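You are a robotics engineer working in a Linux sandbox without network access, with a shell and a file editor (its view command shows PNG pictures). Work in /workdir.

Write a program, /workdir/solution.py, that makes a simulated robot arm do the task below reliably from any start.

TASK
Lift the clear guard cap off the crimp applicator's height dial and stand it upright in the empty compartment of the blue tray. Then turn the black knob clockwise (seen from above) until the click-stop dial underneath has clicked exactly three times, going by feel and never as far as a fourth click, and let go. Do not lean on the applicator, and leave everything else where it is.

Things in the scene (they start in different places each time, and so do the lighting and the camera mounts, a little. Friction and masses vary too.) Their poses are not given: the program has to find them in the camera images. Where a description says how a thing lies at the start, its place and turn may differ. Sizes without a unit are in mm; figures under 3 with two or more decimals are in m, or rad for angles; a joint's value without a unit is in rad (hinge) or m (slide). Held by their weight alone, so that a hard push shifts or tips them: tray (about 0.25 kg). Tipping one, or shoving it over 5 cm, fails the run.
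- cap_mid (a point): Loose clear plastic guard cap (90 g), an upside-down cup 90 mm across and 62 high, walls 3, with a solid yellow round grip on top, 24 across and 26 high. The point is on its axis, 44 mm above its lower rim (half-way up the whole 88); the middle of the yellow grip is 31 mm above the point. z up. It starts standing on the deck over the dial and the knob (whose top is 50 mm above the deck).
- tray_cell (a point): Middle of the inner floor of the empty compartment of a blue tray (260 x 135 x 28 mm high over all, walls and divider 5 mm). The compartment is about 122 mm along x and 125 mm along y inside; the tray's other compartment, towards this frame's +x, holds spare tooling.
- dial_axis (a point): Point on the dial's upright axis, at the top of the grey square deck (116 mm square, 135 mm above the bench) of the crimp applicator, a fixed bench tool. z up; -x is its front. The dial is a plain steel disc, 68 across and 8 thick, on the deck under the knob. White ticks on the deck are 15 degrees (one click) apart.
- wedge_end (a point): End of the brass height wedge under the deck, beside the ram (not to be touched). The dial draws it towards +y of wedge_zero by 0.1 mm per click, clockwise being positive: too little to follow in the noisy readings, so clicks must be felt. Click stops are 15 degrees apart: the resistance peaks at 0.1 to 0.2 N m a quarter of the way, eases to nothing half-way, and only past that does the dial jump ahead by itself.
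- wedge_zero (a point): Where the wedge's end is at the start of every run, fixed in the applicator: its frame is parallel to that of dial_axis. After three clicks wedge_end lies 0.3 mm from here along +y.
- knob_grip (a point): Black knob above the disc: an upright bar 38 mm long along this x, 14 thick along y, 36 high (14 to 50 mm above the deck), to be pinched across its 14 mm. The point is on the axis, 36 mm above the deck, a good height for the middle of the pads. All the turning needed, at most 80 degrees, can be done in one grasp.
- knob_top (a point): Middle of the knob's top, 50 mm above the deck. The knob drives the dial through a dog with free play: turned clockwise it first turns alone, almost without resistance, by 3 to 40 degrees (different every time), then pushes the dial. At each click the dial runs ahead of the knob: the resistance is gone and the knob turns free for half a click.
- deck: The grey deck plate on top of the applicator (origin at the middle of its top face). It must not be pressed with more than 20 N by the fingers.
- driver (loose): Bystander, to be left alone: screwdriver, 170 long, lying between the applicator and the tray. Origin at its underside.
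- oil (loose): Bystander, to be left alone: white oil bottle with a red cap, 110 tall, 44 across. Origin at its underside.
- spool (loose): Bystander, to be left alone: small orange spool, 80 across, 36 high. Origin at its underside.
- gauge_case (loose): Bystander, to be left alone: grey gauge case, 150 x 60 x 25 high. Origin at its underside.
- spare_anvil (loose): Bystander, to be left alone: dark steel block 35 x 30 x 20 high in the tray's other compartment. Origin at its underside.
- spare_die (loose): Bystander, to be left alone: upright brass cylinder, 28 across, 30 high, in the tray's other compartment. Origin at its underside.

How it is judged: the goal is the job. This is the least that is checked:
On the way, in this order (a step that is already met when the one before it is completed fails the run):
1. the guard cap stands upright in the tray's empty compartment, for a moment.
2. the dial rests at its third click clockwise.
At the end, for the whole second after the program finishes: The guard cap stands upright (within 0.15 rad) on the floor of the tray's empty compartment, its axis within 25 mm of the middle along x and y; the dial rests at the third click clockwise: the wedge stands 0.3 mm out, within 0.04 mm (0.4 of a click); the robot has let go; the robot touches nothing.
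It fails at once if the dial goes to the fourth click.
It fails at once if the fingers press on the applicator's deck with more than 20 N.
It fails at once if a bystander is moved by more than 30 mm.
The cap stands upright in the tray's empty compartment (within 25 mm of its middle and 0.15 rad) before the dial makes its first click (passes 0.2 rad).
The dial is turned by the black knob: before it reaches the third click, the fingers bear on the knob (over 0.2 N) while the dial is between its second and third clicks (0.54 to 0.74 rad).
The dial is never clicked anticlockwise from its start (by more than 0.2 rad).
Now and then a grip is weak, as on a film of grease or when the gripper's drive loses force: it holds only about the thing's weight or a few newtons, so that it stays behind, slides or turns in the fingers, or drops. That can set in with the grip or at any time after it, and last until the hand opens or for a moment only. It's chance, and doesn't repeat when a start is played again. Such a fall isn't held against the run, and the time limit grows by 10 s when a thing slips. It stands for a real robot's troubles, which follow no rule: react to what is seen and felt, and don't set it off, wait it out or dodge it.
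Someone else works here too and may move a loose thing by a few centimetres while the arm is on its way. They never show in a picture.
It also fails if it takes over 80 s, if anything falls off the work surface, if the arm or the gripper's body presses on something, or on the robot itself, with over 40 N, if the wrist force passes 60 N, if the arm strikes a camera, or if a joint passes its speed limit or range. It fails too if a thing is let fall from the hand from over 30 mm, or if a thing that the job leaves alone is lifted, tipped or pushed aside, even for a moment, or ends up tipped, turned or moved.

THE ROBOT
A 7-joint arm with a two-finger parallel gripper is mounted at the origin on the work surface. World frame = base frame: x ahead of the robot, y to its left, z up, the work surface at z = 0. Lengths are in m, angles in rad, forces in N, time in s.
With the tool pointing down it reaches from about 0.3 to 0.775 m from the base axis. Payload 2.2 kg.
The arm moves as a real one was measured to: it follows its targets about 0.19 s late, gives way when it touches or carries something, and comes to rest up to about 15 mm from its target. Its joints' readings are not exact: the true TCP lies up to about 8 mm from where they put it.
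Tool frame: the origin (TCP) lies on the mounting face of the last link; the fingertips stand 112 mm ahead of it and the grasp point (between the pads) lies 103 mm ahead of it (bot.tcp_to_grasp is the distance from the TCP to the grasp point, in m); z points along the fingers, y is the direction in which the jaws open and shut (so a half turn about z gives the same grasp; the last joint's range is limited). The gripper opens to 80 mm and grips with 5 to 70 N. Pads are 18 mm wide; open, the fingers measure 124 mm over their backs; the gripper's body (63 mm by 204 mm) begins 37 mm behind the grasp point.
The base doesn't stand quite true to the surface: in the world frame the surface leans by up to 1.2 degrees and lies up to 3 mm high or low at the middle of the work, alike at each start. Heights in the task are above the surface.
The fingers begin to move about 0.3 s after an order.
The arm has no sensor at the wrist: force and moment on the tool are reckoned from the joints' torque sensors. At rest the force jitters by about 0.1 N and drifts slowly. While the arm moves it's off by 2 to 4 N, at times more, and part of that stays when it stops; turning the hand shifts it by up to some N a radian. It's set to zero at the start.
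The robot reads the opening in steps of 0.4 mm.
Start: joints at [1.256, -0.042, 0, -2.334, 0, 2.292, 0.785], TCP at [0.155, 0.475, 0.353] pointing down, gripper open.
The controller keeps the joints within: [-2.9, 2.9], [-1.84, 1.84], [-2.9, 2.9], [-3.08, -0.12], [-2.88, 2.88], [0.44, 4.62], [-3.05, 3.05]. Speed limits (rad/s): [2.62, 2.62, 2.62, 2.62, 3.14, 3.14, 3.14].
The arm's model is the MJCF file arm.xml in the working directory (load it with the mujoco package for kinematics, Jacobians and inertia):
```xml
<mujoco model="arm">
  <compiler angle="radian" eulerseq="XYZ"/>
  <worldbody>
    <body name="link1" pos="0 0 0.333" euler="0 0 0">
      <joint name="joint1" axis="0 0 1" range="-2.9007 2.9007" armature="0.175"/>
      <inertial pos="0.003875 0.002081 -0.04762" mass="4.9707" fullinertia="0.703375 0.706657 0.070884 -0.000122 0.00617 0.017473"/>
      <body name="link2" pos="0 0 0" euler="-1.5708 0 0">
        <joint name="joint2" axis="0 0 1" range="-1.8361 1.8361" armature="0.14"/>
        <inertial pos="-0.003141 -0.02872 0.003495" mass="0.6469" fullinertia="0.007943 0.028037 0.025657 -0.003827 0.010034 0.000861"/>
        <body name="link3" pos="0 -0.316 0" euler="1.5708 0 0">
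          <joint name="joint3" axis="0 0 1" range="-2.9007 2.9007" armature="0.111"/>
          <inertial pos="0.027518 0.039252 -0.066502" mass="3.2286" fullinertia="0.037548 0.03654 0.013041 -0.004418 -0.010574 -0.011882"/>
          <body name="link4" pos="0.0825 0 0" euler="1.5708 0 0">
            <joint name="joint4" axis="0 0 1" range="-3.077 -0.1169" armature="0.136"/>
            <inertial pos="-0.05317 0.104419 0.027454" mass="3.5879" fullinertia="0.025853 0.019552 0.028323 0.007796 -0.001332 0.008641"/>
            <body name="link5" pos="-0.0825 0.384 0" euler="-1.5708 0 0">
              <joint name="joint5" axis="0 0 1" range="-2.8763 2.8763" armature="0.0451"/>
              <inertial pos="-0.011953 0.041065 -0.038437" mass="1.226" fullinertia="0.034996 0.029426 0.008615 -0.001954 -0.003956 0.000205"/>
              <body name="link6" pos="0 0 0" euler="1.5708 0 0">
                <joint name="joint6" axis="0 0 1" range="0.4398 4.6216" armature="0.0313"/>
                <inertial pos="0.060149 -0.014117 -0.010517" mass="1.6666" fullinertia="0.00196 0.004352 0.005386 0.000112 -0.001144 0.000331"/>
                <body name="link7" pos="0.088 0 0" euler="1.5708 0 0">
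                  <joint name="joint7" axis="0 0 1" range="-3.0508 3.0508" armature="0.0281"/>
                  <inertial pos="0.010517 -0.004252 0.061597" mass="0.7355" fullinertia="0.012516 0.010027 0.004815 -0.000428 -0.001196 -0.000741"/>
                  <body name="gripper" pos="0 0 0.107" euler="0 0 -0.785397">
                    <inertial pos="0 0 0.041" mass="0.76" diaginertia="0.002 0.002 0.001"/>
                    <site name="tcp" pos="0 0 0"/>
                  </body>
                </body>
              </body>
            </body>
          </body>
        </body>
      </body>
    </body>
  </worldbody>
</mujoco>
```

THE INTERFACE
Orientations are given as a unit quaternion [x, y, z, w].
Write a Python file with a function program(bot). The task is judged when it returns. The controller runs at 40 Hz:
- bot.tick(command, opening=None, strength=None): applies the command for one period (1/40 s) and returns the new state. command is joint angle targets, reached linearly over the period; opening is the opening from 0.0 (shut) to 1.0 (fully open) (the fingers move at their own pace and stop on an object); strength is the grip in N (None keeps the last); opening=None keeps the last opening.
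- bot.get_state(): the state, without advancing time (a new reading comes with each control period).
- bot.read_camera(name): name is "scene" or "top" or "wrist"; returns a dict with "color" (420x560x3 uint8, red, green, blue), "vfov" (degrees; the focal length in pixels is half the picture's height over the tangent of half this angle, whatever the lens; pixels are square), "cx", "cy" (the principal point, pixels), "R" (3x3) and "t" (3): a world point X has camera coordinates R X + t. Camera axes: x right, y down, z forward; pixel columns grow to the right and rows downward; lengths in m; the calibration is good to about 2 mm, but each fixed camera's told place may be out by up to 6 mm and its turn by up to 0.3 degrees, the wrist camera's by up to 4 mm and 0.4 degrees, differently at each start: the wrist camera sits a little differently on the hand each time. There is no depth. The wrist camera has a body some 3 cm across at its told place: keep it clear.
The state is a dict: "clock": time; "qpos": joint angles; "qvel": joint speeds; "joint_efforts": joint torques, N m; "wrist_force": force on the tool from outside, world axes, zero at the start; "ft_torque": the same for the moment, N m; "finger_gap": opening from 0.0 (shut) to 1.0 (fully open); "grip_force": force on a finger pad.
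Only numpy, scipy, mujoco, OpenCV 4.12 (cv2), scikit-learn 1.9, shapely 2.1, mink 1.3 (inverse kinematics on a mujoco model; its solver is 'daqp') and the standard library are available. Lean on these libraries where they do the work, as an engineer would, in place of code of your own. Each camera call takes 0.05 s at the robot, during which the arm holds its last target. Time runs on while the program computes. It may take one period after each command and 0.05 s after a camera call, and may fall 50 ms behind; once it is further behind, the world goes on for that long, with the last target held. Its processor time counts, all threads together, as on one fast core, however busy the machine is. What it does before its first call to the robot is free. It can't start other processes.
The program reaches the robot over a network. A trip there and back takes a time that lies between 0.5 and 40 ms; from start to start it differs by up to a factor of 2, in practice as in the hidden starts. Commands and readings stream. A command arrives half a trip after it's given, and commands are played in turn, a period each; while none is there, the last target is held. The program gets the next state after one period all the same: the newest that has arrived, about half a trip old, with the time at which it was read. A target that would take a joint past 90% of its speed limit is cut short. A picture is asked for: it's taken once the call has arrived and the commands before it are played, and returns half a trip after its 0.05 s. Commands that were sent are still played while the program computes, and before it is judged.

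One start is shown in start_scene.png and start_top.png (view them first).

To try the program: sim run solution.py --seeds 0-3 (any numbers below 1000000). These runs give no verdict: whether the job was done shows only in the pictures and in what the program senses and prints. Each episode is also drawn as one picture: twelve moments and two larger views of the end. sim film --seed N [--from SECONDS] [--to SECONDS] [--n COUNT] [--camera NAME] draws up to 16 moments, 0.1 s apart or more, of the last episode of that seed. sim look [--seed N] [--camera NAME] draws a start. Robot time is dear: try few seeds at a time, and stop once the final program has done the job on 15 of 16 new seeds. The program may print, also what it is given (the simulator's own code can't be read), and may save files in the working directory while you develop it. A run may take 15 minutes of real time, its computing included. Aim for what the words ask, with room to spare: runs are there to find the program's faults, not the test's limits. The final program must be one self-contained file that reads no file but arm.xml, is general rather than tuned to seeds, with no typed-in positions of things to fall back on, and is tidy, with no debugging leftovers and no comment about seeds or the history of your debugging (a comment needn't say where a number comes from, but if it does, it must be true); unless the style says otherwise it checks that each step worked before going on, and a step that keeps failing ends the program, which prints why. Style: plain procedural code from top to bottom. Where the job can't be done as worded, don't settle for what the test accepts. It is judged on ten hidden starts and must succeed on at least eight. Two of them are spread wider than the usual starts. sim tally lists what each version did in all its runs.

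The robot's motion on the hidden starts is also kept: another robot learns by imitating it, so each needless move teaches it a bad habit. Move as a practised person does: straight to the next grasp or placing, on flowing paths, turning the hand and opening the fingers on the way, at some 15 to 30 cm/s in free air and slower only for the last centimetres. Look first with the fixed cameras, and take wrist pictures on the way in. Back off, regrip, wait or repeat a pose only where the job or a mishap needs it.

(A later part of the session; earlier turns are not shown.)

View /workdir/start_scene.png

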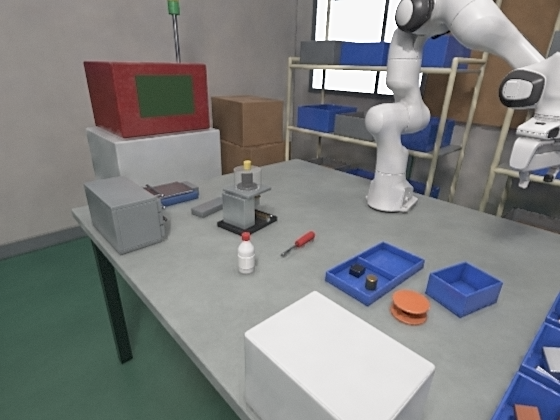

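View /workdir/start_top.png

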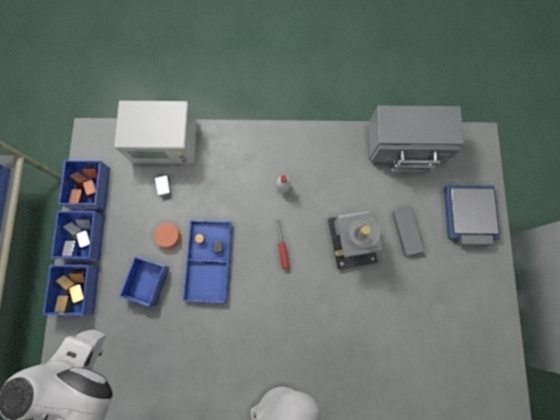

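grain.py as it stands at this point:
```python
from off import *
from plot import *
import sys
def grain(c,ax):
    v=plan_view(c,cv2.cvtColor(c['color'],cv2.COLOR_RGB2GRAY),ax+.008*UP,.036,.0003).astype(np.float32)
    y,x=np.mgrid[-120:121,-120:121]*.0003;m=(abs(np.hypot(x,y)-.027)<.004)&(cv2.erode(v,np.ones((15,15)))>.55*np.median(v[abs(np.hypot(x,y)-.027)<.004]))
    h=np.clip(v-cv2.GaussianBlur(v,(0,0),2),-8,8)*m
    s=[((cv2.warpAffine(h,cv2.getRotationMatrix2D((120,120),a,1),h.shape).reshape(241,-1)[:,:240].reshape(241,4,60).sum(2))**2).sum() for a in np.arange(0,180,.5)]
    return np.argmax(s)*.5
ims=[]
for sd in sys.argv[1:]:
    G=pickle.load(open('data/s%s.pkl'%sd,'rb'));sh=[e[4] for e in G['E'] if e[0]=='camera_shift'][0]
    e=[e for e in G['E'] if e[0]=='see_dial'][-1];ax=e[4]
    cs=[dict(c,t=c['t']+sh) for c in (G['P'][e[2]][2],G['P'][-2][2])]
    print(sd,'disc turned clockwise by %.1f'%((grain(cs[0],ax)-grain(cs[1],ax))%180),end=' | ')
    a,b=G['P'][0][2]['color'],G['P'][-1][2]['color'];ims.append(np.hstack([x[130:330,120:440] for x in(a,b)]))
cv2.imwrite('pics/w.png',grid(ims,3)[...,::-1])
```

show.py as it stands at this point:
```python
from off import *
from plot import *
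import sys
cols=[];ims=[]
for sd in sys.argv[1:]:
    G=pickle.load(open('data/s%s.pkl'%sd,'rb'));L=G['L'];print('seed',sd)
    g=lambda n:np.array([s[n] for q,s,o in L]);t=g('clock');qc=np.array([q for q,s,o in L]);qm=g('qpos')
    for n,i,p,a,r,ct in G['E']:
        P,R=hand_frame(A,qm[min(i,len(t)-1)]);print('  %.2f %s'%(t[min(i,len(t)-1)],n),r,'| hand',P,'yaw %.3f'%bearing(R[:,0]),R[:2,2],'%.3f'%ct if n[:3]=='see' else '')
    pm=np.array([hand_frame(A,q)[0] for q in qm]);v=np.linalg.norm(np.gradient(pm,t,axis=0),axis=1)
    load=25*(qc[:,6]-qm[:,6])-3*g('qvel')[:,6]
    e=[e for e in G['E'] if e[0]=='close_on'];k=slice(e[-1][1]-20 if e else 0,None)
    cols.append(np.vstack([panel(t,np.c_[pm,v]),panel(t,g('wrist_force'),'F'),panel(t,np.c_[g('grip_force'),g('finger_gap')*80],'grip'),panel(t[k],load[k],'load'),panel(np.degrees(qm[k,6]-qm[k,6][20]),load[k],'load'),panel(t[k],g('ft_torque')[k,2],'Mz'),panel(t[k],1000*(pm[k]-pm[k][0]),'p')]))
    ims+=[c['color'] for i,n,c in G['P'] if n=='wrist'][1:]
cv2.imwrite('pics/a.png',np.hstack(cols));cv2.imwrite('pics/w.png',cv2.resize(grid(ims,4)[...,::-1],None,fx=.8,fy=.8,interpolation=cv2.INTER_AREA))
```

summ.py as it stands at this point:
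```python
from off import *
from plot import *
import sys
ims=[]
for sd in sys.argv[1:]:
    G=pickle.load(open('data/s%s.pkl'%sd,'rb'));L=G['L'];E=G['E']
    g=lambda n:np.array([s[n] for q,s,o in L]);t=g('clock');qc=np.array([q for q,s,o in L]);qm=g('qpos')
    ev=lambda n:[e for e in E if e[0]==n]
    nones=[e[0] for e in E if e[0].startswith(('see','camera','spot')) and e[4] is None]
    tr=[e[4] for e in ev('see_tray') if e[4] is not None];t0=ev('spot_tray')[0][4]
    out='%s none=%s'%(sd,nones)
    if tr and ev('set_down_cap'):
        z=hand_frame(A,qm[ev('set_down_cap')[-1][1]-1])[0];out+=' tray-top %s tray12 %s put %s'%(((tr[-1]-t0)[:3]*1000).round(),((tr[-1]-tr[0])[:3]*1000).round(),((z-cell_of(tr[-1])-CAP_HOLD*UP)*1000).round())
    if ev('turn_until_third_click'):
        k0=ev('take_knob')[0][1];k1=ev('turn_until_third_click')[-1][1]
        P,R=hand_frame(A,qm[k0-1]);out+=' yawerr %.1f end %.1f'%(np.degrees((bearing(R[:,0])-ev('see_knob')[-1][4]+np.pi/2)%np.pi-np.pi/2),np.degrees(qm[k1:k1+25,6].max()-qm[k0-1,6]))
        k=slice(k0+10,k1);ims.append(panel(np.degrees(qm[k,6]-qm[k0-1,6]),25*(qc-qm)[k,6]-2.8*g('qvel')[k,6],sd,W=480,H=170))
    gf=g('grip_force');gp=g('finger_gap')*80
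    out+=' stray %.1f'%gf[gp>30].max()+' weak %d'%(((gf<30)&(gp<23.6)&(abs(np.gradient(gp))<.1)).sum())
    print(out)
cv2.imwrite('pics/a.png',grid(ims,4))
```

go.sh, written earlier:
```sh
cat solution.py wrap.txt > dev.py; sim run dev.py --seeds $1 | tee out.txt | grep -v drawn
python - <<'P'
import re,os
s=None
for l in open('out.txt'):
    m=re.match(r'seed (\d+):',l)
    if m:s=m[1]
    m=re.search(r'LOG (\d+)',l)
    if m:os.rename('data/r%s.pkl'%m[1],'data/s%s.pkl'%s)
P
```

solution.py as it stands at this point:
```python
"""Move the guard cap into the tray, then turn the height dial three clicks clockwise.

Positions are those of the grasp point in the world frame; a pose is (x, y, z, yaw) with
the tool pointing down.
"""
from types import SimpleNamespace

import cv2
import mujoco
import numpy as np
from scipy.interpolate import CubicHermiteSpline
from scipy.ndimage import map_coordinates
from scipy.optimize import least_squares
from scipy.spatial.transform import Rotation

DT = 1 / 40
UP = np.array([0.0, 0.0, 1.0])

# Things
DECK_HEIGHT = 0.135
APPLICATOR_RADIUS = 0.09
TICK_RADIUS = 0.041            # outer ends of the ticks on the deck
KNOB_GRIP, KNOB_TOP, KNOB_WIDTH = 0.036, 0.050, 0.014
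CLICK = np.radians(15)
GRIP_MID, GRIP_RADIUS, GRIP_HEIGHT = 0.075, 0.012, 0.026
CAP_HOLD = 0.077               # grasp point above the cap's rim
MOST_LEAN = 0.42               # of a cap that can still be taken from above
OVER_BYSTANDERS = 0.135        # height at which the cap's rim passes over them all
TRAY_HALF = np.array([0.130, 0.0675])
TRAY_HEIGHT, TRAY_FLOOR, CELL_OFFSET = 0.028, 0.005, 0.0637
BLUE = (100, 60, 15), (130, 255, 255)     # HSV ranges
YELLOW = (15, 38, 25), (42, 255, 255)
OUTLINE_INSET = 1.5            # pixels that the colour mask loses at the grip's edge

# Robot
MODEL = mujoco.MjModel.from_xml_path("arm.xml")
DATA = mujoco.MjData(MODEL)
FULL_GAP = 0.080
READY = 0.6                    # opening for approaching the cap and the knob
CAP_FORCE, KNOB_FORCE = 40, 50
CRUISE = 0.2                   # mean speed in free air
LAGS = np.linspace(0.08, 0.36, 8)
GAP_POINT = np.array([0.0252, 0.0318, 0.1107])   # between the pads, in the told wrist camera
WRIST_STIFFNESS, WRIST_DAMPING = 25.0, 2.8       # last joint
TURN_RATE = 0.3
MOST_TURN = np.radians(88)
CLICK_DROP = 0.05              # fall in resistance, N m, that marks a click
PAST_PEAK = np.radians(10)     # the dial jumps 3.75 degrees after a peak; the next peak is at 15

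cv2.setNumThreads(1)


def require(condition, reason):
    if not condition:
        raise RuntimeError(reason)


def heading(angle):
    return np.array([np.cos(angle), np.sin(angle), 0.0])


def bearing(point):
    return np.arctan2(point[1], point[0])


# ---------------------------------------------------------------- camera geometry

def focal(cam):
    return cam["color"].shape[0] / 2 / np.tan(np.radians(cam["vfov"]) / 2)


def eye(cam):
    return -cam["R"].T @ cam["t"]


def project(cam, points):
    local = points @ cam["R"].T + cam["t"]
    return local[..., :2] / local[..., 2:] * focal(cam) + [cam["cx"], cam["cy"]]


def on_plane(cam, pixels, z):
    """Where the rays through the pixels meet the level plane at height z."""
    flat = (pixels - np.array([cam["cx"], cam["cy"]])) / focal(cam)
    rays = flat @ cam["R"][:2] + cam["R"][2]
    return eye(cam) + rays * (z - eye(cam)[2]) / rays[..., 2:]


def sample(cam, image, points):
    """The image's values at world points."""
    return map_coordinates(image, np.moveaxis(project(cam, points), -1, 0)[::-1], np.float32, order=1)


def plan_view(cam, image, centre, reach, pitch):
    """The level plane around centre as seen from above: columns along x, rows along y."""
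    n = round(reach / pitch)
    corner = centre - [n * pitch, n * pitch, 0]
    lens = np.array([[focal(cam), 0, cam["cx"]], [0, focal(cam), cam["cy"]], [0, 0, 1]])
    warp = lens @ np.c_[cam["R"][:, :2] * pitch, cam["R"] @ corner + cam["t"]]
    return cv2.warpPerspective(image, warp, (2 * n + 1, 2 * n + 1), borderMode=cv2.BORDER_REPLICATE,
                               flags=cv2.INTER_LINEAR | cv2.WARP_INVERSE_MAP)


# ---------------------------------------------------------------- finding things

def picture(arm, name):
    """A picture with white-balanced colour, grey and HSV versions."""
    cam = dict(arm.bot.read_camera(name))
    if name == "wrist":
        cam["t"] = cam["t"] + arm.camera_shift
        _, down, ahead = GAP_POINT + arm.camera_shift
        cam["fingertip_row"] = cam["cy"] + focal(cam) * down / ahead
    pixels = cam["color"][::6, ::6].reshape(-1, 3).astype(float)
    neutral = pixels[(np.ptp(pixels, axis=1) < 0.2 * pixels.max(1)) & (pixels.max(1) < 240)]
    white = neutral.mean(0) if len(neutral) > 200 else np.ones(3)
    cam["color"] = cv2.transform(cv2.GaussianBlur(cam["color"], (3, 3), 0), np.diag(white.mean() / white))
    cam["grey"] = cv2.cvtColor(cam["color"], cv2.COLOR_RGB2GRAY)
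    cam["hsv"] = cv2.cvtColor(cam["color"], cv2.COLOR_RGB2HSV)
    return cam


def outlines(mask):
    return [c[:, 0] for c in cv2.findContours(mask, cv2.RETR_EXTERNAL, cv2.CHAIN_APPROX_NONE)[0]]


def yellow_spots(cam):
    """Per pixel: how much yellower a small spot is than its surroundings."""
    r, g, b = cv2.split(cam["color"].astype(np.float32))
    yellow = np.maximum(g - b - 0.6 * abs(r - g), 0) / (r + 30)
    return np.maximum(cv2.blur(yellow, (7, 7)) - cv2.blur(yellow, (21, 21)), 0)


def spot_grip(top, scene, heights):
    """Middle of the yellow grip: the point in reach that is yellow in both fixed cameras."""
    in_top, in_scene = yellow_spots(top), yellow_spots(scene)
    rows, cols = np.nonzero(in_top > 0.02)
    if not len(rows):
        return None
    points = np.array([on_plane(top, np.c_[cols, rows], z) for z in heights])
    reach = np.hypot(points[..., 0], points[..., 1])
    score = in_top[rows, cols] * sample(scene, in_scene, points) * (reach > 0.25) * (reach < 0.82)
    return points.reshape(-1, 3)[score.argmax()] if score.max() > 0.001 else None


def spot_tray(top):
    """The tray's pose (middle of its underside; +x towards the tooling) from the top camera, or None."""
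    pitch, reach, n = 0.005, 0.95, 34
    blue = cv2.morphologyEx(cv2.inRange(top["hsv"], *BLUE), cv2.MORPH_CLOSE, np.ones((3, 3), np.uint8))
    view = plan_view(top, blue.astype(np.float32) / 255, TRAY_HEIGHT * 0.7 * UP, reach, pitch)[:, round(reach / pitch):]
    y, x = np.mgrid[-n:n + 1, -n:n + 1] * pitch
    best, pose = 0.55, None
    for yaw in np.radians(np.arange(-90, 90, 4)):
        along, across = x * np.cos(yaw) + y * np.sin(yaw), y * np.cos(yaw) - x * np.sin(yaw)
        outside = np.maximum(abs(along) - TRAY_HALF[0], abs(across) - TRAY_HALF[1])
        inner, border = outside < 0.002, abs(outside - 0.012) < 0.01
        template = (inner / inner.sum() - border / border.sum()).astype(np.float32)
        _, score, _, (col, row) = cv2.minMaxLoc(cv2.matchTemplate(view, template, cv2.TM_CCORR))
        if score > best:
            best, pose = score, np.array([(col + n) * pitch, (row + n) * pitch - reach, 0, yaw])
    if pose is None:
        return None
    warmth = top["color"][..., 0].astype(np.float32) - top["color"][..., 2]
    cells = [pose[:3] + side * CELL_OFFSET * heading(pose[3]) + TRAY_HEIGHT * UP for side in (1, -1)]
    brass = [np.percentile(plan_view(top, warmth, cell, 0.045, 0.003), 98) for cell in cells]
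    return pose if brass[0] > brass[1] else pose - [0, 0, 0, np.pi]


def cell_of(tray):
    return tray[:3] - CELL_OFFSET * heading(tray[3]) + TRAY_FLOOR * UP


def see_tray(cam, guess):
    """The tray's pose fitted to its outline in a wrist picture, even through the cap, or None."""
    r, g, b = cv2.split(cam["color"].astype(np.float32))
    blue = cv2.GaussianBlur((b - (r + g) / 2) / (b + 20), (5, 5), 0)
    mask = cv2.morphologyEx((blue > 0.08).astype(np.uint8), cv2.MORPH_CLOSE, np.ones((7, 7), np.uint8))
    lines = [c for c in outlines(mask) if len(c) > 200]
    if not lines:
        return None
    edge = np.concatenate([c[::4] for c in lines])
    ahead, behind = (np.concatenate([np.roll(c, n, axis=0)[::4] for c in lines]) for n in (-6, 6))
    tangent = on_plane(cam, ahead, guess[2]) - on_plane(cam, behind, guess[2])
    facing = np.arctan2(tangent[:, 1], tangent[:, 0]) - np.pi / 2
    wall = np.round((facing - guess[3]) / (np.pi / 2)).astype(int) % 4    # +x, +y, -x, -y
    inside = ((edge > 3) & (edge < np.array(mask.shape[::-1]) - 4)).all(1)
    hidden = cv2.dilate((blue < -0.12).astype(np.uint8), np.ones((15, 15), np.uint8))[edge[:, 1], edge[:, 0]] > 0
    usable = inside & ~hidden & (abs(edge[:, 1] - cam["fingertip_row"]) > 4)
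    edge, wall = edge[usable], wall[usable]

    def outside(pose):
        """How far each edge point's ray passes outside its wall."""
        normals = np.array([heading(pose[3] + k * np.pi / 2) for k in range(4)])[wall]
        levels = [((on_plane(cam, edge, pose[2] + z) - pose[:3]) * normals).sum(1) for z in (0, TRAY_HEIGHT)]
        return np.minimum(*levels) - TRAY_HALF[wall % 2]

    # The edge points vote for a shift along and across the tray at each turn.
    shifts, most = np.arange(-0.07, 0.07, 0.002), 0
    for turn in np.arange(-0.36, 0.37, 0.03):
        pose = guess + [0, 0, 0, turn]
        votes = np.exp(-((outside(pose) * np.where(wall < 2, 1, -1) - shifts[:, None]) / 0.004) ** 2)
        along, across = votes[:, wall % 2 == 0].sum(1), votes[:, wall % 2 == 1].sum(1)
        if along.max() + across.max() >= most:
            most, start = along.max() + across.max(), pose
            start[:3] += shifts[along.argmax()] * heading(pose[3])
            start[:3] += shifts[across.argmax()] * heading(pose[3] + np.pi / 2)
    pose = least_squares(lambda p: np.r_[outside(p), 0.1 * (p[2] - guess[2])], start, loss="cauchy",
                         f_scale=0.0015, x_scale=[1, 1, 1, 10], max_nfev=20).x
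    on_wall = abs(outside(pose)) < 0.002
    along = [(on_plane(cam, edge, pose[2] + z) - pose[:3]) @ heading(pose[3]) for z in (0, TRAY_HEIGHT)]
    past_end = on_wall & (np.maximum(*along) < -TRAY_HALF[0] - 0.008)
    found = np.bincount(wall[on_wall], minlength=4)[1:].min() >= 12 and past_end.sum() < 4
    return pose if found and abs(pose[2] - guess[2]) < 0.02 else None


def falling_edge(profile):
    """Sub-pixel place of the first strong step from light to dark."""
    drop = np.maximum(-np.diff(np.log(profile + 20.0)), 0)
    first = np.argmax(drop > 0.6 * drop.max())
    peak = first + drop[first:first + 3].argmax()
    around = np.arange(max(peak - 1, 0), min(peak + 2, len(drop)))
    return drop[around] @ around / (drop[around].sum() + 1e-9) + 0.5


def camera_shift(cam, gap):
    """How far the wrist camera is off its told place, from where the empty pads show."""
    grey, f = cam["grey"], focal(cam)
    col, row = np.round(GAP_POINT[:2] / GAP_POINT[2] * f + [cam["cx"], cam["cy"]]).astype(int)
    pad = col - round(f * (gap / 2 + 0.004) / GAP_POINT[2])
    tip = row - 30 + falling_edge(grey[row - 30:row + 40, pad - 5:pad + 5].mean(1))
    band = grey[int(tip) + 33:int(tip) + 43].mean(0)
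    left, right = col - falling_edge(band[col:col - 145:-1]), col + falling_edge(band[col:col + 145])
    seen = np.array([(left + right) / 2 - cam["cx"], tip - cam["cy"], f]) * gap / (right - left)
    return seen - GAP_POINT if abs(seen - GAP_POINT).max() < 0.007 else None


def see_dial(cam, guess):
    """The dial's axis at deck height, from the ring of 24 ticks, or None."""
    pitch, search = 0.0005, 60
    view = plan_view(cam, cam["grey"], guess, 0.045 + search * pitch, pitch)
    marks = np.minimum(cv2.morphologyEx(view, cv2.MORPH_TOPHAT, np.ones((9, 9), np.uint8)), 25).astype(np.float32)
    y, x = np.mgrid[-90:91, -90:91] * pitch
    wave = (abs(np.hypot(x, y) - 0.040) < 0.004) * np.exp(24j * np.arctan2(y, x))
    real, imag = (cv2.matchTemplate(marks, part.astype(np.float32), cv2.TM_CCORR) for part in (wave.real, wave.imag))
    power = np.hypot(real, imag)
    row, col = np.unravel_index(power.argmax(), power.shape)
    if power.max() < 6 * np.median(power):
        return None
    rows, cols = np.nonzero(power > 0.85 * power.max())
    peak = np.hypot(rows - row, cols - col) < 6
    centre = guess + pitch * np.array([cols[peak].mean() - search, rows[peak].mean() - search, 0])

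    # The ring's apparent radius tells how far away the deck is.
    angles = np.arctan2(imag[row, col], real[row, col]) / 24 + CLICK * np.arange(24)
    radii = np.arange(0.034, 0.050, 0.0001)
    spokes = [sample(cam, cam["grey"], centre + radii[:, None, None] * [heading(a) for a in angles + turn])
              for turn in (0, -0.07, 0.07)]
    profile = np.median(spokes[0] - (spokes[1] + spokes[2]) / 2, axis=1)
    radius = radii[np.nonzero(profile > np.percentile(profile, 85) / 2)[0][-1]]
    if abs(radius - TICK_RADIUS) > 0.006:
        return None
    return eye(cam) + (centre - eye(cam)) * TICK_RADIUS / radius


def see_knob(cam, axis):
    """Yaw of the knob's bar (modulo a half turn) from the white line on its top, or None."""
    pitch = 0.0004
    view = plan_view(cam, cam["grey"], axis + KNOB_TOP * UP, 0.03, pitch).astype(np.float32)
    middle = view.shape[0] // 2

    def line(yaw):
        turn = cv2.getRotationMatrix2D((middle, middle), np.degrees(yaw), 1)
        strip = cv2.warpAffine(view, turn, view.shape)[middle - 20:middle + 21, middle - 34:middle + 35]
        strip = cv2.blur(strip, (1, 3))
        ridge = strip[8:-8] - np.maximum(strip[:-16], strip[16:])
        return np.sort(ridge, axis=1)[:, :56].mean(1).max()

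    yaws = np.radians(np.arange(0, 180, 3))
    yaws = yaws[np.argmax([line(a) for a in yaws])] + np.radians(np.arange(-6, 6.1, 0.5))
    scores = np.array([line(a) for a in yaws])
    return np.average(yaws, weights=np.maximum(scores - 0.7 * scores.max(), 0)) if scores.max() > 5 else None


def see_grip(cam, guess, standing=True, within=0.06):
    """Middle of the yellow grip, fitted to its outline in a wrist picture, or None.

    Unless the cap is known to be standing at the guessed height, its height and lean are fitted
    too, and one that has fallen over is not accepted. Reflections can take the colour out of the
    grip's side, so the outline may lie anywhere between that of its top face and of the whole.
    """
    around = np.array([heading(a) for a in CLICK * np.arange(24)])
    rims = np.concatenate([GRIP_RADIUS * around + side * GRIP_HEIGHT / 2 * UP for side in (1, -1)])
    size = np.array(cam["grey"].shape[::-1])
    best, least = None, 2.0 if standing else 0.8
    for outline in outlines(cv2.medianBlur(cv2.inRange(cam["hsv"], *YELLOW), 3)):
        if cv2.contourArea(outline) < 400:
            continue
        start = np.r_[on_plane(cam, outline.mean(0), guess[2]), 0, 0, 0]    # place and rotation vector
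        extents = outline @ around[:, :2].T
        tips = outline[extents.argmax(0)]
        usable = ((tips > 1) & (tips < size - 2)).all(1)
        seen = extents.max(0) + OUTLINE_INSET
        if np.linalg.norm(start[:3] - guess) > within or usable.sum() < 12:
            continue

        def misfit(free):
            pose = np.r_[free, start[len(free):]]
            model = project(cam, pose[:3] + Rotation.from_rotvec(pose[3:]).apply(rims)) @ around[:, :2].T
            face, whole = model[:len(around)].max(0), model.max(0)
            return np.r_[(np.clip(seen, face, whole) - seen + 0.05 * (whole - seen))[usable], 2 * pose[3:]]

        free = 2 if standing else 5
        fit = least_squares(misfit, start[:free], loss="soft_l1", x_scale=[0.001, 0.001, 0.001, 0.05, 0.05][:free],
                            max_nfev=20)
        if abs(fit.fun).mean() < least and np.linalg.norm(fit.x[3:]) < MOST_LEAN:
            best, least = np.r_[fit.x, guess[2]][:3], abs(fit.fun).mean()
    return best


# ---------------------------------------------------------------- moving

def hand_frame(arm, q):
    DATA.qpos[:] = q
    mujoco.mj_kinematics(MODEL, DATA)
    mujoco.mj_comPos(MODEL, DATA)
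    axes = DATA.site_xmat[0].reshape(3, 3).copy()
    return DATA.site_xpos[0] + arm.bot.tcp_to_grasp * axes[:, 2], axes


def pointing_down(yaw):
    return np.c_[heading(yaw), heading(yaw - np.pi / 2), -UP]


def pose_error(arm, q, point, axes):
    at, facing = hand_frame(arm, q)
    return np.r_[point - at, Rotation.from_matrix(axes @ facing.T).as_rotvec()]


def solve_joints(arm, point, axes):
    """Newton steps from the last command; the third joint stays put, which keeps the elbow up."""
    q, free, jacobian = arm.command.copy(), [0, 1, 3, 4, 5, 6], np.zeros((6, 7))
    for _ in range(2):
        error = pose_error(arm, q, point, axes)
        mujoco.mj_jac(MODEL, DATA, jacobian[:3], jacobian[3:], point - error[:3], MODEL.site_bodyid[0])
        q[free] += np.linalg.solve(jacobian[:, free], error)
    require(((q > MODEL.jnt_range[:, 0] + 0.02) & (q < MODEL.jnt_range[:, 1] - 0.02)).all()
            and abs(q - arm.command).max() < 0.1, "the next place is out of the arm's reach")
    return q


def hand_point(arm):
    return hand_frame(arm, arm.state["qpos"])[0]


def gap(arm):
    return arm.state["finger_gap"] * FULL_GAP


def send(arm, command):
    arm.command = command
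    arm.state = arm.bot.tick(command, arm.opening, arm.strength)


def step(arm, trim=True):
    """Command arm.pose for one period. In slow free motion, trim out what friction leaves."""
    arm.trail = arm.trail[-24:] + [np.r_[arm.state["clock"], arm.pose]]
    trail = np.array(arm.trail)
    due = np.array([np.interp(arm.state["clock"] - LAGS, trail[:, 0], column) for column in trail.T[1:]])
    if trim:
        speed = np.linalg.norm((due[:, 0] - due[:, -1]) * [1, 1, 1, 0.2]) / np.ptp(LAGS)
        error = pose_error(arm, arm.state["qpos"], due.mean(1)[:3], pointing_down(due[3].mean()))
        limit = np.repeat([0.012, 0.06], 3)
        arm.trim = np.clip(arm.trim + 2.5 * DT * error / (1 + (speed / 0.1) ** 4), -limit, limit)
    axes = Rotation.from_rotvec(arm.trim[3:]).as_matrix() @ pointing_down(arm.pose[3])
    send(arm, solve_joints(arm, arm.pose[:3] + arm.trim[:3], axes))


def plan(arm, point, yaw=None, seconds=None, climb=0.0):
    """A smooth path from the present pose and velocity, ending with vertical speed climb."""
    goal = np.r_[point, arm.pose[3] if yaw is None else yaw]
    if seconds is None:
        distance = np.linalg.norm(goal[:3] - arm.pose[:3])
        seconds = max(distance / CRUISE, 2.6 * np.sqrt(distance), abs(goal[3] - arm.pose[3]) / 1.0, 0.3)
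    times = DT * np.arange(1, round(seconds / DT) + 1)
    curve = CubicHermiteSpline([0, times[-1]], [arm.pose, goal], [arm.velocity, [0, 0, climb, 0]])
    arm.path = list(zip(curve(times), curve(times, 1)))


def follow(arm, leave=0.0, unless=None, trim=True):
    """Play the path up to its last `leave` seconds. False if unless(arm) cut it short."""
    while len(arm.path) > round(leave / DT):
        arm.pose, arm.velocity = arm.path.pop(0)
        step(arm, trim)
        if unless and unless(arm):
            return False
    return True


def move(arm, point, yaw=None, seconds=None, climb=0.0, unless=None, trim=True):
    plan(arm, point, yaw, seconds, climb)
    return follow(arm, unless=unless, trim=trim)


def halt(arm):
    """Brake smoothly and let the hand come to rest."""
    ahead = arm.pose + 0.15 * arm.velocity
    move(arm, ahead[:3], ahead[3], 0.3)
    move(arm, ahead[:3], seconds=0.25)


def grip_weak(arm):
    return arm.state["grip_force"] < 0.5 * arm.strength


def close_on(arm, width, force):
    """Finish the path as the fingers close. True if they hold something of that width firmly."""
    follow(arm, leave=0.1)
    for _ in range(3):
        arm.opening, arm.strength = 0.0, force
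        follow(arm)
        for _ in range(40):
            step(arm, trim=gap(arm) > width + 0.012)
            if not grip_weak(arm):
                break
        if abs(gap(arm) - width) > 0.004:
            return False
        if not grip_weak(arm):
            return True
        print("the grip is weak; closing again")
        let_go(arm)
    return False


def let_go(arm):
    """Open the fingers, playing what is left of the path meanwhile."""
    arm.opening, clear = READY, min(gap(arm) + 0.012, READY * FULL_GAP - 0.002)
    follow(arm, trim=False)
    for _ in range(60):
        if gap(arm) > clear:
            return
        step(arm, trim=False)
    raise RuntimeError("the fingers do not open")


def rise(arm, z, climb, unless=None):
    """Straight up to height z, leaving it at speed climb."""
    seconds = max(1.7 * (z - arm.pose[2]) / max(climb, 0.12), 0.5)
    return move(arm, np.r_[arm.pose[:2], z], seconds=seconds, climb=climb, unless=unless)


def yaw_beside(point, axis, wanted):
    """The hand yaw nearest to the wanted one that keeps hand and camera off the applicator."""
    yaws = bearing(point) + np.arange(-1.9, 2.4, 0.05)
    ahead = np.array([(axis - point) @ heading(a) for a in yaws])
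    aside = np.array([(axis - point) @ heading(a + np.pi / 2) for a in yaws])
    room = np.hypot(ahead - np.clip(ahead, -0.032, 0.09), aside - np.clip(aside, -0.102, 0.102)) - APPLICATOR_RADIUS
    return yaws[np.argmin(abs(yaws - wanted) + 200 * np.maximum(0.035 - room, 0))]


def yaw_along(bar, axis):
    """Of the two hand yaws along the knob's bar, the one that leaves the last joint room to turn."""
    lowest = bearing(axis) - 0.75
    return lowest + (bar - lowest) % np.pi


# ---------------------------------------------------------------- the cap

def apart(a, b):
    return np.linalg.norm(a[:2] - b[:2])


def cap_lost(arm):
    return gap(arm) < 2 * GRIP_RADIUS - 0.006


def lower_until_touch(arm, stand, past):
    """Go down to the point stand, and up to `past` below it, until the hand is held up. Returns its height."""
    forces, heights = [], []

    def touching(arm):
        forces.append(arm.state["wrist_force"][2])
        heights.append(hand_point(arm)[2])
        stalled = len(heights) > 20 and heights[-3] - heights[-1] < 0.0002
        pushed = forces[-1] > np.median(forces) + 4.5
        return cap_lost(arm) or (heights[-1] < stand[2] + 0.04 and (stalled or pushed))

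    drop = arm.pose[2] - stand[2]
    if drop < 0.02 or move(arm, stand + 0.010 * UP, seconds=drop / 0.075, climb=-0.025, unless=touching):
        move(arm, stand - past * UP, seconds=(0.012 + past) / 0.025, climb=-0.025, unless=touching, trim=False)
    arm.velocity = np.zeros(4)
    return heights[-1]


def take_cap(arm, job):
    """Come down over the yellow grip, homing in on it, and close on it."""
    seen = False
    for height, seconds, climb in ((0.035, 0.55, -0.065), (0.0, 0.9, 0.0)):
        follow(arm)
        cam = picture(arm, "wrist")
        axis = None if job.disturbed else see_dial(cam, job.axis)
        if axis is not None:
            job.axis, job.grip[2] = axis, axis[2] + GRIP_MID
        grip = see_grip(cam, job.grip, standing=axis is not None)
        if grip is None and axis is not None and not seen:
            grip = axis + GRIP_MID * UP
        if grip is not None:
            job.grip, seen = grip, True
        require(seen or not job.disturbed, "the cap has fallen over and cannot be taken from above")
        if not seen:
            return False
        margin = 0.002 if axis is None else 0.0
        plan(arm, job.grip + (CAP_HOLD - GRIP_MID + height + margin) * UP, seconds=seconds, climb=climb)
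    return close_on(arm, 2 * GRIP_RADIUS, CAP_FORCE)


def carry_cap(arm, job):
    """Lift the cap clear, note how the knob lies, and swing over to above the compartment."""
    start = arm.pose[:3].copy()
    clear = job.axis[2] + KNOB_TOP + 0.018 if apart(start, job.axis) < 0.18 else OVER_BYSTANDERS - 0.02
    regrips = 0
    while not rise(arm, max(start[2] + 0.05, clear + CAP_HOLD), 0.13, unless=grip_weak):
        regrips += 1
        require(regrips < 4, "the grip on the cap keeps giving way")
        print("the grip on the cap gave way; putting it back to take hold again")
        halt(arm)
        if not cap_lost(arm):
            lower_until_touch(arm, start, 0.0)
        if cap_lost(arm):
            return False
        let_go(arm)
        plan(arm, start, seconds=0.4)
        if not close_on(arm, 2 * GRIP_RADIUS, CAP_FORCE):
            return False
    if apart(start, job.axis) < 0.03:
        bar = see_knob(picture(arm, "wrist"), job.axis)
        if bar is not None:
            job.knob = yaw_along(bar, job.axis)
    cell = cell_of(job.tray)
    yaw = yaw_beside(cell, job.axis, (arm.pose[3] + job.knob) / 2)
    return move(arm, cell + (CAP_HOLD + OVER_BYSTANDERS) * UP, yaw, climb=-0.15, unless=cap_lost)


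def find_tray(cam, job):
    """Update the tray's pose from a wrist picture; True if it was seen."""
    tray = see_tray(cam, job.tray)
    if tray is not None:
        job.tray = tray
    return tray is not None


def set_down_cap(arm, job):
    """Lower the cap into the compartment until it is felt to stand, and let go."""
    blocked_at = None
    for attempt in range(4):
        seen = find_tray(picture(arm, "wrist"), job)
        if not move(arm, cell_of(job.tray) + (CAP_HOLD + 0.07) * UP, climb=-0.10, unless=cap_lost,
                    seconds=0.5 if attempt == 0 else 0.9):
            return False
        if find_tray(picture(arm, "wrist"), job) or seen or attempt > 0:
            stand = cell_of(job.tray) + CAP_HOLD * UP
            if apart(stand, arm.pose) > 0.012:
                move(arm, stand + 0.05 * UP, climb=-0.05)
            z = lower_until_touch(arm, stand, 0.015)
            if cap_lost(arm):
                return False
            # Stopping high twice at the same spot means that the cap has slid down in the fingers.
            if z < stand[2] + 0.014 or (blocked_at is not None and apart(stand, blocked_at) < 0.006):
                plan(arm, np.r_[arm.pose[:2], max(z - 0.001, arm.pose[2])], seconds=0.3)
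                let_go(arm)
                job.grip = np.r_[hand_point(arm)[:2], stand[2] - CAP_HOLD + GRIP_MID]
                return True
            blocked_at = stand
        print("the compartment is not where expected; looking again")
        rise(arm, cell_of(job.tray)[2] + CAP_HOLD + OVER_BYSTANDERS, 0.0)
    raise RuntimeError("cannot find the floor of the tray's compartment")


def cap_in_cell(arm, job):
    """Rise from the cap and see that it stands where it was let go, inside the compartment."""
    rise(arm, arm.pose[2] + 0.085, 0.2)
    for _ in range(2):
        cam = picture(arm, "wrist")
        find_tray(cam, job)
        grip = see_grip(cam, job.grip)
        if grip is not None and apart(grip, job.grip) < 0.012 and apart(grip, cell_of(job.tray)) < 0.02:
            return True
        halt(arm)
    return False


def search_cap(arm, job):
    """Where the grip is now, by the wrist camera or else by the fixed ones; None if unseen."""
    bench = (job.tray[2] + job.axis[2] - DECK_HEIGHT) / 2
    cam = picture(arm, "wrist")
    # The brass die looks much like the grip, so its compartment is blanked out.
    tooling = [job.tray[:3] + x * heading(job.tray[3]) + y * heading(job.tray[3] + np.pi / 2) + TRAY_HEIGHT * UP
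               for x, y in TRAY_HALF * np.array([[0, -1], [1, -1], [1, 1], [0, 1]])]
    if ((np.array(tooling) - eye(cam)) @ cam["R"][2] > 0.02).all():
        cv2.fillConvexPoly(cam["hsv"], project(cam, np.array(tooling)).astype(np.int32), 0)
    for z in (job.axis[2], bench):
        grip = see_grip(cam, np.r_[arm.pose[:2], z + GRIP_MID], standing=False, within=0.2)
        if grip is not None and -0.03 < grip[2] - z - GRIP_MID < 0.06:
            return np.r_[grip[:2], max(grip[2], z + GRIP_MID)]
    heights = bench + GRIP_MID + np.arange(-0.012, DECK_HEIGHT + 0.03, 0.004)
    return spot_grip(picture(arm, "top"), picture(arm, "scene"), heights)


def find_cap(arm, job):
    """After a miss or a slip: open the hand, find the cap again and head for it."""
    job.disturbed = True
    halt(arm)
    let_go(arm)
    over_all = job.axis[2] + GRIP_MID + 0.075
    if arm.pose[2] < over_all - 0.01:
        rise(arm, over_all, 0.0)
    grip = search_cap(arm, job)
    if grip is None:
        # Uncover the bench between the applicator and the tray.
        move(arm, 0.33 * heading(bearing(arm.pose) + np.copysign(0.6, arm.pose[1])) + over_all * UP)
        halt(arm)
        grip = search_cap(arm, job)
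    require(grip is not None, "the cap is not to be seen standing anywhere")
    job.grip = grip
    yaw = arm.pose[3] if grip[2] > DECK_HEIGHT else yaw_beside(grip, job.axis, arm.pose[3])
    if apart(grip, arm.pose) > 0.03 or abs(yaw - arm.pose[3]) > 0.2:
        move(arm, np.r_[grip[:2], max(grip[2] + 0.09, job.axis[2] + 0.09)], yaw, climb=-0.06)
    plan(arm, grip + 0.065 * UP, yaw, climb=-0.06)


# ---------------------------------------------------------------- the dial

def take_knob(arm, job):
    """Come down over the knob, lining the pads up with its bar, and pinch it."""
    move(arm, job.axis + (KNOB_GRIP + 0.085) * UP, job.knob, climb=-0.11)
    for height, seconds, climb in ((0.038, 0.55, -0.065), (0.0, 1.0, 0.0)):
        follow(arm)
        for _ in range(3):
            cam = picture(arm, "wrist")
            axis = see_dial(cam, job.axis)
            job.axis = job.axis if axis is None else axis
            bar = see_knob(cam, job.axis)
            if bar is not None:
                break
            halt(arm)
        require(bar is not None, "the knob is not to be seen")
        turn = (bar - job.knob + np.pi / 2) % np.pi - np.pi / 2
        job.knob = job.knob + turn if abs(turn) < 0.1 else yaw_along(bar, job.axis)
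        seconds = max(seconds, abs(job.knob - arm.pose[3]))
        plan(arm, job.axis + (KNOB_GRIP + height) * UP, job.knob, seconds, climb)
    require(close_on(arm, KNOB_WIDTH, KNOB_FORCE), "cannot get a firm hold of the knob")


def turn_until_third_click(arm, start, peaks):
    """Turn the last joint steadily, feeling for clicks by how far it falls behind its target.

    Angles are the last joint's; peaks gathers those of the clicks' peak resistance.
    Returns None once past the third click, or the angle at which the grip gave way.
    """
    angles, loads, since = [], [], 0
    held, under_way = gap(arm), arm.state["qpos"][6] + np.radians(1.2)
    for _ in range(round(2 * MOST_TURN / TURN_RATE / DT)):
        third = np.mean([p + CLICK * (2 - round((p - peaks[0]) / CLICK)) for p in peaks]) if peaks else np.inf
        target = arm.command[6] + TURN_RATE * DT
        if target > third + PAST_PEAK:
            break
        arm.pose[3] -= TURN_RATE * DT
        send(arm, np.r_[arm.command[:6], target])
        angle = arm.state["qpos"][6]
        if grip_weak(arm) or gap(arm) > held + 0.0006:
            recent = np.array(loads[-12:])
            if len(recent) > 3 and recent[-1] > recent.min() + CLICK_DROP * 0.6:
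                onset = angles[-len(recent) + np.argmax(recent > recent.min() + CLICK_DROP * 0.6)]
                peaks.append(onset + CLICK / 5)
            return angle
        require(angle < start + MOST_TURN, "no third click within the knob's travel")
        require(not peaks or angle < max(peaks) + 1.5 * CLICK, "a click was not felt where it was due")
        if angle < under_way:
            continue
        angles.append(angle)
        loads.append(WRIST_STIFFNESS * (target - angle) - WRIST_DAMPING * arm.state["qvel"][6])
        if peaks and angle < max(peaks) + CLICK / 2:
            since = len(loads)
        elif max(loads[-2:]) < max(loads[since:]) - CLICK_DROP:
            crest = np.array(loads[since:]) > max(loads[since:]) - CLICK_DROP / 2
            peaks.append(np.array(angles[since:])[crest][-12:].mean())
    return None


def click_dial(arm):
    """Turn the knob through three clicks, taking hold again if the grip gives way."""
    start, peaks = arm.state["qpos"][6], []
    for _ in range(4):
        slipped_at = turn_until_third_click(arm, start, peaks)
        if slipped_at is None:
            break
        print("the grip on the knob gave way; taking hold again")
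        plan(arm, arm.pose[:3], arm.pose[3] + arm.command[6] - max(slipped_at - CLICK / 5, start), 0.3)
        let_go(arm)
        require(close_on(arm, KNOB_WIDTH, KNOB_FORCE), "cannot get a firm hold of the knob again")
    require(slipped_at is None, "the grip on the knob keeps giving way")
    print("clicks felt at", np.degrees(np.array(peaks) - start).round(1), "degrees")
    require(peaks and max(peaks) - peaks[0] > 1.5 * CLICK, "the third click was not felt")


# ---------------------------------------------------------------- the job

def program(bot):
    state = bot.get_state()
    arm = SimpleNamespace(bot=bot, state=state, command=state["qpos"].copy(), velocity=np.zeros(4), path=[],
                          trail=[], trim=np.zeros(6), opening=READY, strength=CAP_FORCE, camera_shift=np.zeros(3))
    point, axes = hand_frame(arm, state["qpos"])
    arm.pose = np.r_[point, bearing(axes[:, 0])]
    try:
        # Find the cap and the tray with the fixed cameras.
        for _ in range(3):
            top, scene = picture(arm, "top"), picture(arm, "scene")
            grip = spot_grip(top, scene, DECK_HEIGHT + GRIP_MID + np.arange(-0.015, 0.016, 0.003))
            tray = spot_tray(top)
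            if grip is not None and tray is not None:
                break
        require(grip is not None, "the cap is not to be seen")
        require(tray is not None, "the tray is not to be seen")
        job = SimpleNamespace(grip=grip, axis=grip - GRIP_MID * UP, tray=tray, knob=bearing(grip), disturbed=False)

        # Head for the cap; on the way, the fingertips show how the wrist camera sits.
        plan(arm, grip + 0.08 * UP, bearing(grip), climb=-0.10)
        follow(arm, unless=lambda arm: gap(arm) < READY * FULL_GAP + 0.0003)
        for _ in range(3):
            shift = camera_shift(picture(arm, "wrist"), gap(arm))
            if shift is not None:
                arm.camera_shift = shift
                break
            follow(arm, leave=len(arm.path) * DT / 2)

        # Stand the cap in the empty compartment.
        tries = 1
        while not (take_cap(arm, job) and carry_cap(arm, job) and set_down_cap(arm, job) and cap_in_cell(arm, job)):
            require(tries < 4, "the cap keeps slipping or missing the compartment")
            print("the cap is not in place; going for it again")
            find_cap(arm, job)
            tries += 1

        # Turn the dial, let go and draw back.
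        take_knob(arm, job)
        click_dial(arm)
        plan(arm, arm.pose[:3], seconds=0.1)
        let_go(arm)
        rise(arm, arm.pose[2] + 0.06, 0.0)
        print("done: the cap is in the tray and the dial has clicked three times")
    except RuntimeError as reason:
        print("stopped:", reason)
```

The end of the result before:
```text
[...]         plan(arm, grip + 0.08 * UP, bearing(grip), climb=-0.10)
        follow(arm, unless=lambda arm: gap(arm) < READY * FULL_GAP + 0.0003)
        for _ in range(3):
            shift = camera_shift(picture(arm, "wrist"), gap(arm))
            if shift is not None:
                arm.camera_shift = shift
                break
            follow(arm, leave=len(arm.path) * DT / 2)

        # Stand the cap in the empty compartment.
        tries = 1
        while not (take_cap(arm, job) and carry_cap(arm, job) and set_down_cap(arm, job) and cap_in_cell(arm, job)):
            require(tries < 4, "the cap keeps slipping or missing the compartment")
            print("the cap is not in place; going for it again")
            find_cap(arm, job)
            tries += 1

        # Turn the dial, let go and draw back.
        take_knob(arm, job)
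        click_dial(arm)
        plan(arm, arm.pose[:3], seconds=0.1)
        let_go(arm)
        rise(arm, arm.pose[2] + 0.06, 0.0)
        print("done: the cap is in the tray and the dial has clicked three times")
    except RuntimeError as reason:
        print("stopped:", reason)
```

```bash
cd /workdir; python grain.py 5 7 8; python - <<'E'
s=open('solution.py').read()
def rep(a,b):
    global s
    assert a in s,a
    s=s.replace(a,b)
rep("seconds=(0.012 + past) / 0.025, climb=-0.025, unless=touching, trim=False)","seconds=(0.012 + past) / 0.025, climb=-0.025, unless=touching)")
rep("stalled = len(heights) > 20 and heights[-3] - heights[-1] < 0.0002","stalled = len(heights) > 3 and heights[0] - heights[-1] > 0.004 and heights[-3] - heights[-1] < 0.0002")
rep("def move(arm, point, yaw=None, seconds=None, climb=0.0, unless=None, trim=True):","def move(arm, point, yaw=None, seconds=None, climb=0.0, unless=None):")
rep("return follow(arm, unless=unless, trim=trim)","return follow(arm, unless=unless)")
rep('''        print("the grip on the cap gave way; putting it back to take hold again")
        halt(arm)
        if not cap_lost(arm):
            lower_until_touch(arm, start, 0.0)
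        if cap_lost(arm):
            return False
        let_go(arm)
        plan(arm, start, seconds=0.4)
        if not close_on(arm, 2 * GRIP_RADIUS, CAP_FORCE):
            return False
''','''        halt(arm)
        if cap_lost(arm) or (grip_weak(arm) and not regrip_cap(arm, start)):
            return False
''')
rep('''def carry_cap''','''def regrip_cap(arm, stand):
    """Put a weakly held cap back where it stood and take hold of it afresh."""
    print("the grip on the cap gave way; putting it back to take hold again")
    lower_until_touch(arm, stand, 0.004)
    if cap_lost(arm):
        return False
    plan(arm, stand, seconds=0.3)
    let_go(arm)
    return close_on(arm, 2 * GRIP_RADIUS, CAP_FORCE)


def carry_cap''')
rep("bearing(axis) - 0.75","bearing(axis) - 0.62")
rep('''        job.knob = job.knob + turn if abs(turn) < 0.1 else yaw_along(bar, job.axis)
        seconds = max(seconds, abs(job.knob - arm.pose[3]))
''','''        job.knob += turn
        if abs(turn) > 0.1:
            job.knob = yaw_along(bar, job.axis)
            halt(arm)
            move(arm, arm.pose[:3], job.knob)
''')
rep('''            crest = np.array(loads[since:]) > max(loads[since:]) - CLICK_DROP / 2
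            peaks.append(np.array(angles[since:])[crest][-12:].mean())
''','''            # A fall in resistance is a click only if a rise came before it.
            hump = np.array(loads[since:])
            if np.ptp(hump[:hump.argmax() + 1]) > CLICK_DROP:
                peaks.append(np.array(angles[since:])[hump > hump.max() - CLICK_DROP / 2].mean())
            since = len(loads) - 1
''')
rep('''            recent = np.array(loads[-12:])
            if len(recent) > 3 and recent[-1] > recent.min() + CLICK_DROP * 0.6:
                onset = angles[-len(recent) + np.argmax(recent > recent.min() + CLICK_DROP * 0.6)]
                peaks.append(onset + CLICK / 5)
''','''            # A click that had begun may go over unfelt, so its peak is placed from where it began.
            recent = np.array(loads[-12:])
            raised = recent > recent.min(initial=np.inf) + 0.6 * CLICK_DROP
            if len(recent) > 3 and raised[-1]:
                peaks.append(angles[raised.argmax() - len(recent)] + CLICK / 5)
''')
rep("LAGS = np.linspace(0.08, 0.36, 8)","LAGS = np.linspace(0.08, 0.36, 8)                # the hand is due at the mean of its targets this long ago")
rep("TURN_RATE = 0.3\n","TURN_RATE = 0.3                # rad/s\n")
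rep("# last joint","# of the last joint")
rep('''    """The image's values''','''    """The image's values''')
rep('''    """Turn the last joint steadily''','''    """Turn the last joint steadily''')
rep('''"""Go down to the point stand, and up to `past` below it, until the hand is held up. Returns its height."""''','''"""Go down to `stand`, and at most `past` below it, until the hand is held up. Returns its height."""''')
rep('''    pose = least_squares(lambda p''','''    pose = least_squares(lambda p''')
open('solution.py','w').write(s)
E
cat > fe.txt <<'E'
def _fault(o,f):
    n=len(_LOG['L']);ev=lambda k:[e[1] for e in _LOG['E'] if e[0]==k]
    if ev('take_cap') and 8<n-ev('take_cap')[0] and not ev('let_go') and o==0: f=5
    if ev('take_knob') and not _S and n-ev('take_knob')[0]>40:
        if o>0:_S.append(1)
        else:f=5
    return o,f
_S=[]
E
bash go.sh 7 fe.txt;  python show.py 7 | cut -c1-120 | sed -n 9,14p; python grain.py 7; bash go.sh 100-107; python summ.py $(seq 100 107); python grain.py $(seq 100 107)
```

View /workdir/pics/w.png

```text
5 disc turned clockwise by 45.0 | 7 disc turned clockwise by 45.5 | 8 disc turned clockwise by 44.5 | seed 7: ran (25.99 s)
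  peaks (forces smoothed over 0.04 s; joint_speed as a share of its limit): {'wrist_N': 8.82, 'joint_speed': 0.35}
  printed:
    the grip on the cap gave way; putting it back to take hold again
    the grip on the knob gave way; taking hold again
    clicks felt at [18.1 32.9 48. ] degrees
    done: the cap is in the tray and the dial has clicked three times
    LOG 3508221005
1 run
  5.79 close_on True | hand [ 0.5294 -0.0984  0.2149] yaw -0.178 [-0.0006 -0.0012] 
  5.79 take_cap True | hand [ 0.5294 -0.0984  0.2149] yaw -0.178 [-0.0006 -0.0012] 
  7.77 let_go None | hand [ 0.5265 -0.0977  0.2163] yaw -0.178 [-0.0192  0.0023] 
  8.39 close_on True | hand [ 0.5287 -0.0981  0.2171] yaw -0.178 [-0.0091  0.0004] 
  9.38 see_knob 2.366890584715825 | hand [ 0.5336 -0.0989  0.2698] yaw -0.178 [ 0.0173 -0.0036] 0.008
  10.68 carry_cap True | hand [0.547  0.1076 0.2405] yaw 0.638 [-0.0044  0.0003] 
7 disc turned clockwise by 45.5 | seed 100: ran (25.27 s)
  peaks (forces smoothed over 0.04 s; joint_speed as a share of its limit): {'wrist_N': 7.57, 'joint_speed': 0.34}
  printed:
    clicks felt at [41.2 56.2 71.2] degrees
    done: the cap is in the tray and the dial has clicked three times
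    LOG 3541838543
seed 101: ran (25.07 s)
  peaks (forces smoothed over 0.04 s; joint_speed as a share of its limit): {'wrist_N': 3.03, 'joint_speed': 0.35}
  printed:
    the grip on the cap gave way; putting it back to take hold again
    clicks felt at [29.2 44.2 59.1] degrees
    done: the cap is in the tray and the dial has clicked three times
    LOG 3543714339
seed 102: ran (22.48 s)
  peaks (forces smoothed over 0.04 s; joint_speed as a share of its limit): {'wrist_N': 3.64, 'joint_speed': 0.28}
  printed:
    clicks felt at [38.9 53.9 68.7] degrees
    done: the cap is in the tray and the dial has clicked three times
    LOG 3534593555
seed 103: ran (24.12 s)
  peaks (forces smoothed over 0.04 s; joint_speed as a share of its limit): {'wrist_N': 5.59, 'joint_speed': 0.34}
  printed:
    clicks felt at [19.7 34.7 49.8] degrees
    done: the cap is in the tray and the dial has clicked three times
    LOG 3536398240
seed 104: ran (22.78 s)
  peaks (forces smoothed over 0.04 s; joint_speed as a share of its limit): {'wrist_N': 7.2, 'joint_speed': 0.35}
  printed:
    clicks felt at [17.9 32.8 47.8] degrees
    done: the cap is in the tray and the dial has clicked three times
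    LOG 3559178130
seed 105: ran (24.31 s)
  peaks (forces smoothed over 0.04 s; joint_speed as a share of its limit): {'wrist_N': 7.65, 'joint_speed': 0.35}
  printed:
    clicks felt at [22.1 36.9 52.2] degrees
    done: the cap is in the tray and the dial has clicked three times
    LOG 3565282309
seed 106: ran (22.33 s)
  peaks (forces smoothed over 0.04 s; joint_speed as a share of its limit): {'wrist_N': 6.32, 'joint_speed': 0.29}
  printed:
    clicks felt at [ 7. 22. 37.] degrees
    done: the cap is in the tray and the dial has clicked three times
    LOG 3566344148
seed 107: ran (22.83 s)
  peaks (forces smoothed over 0.04 s; joint_speed as a share of its limit): {'wrist_N': 5.67, 'joint_speed': 0.25}
  printed:
    clicks felt at [29.4 44.5 59.3] degrees
    done: the cap is in the tray and the dial has clicked three times
    LOG 3568206526
8 run
100 none=[] tray-top [-3.  3.  0.] tray12 [2. 1. 2.] put [-2. -0. -2.] yawerr 0.3 end 79.4 stray 0.0 weak 0
101 none=[] tray-top [-1. -4.  1.] tray12 [ 1.  2. -4.] put [-1. -1.  5.] yawerr 0.1 end 68.1 stray 0.0 weak 0
102 none=[] tray-top [-6. -9. -3.] tray12 [ 1.  1. -3.] put [-1. -0.  2.] yawerr -0.0 end 77.7 stray 0.0 weak 0
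103 none=[] tray-top [  1. -13.   2.] tray12 [ 0.  2. -3.] put [ 1. -1.  2.] yawerr -0.0 end 58.2 stray 0.0 weak 0
104 none=[] tray-top [ 0. -9. -3.] tray12 [ 1. -0. -3.] put [-0.  0.  2.] yawerr 0.3 end 56.2 stray 0.0 weak 0
105 none=[] tray-top [ -9. -13.  -2.] tray12 [2. 1. 1.] put [-1. -0.  2.] yawerr 0.5 end 60.2 stray 0.0 weak 0
106 none=[] tray-top [4. 0. 7.] tray12 [ 0.  2. -3.] put [ 1. -0.  4.] yawerr 0.0 end 46.3 stray 0.0 weak 0
107 none=['see_tray'] tray-top [-3.  3. -2.] tray12 [ 0.  0. -2.] put [ 1. -1.  3.] yawerr -0.1 end 67.9 stray 0.0 weak 0
100 disc turned clockwise by 45.5 | 101 disc turned clockwise by 45.0 | 102 disc turned clockwise by 45.0 | 103 disc turned clockwise by 45.5 | 104 disc turned clockwise by 45.0 | 105 disc turned clockwise by 44.0 | 106 disc turned clockwise by 46.5 | 107 disc turned clockwise by 45.5 |
```

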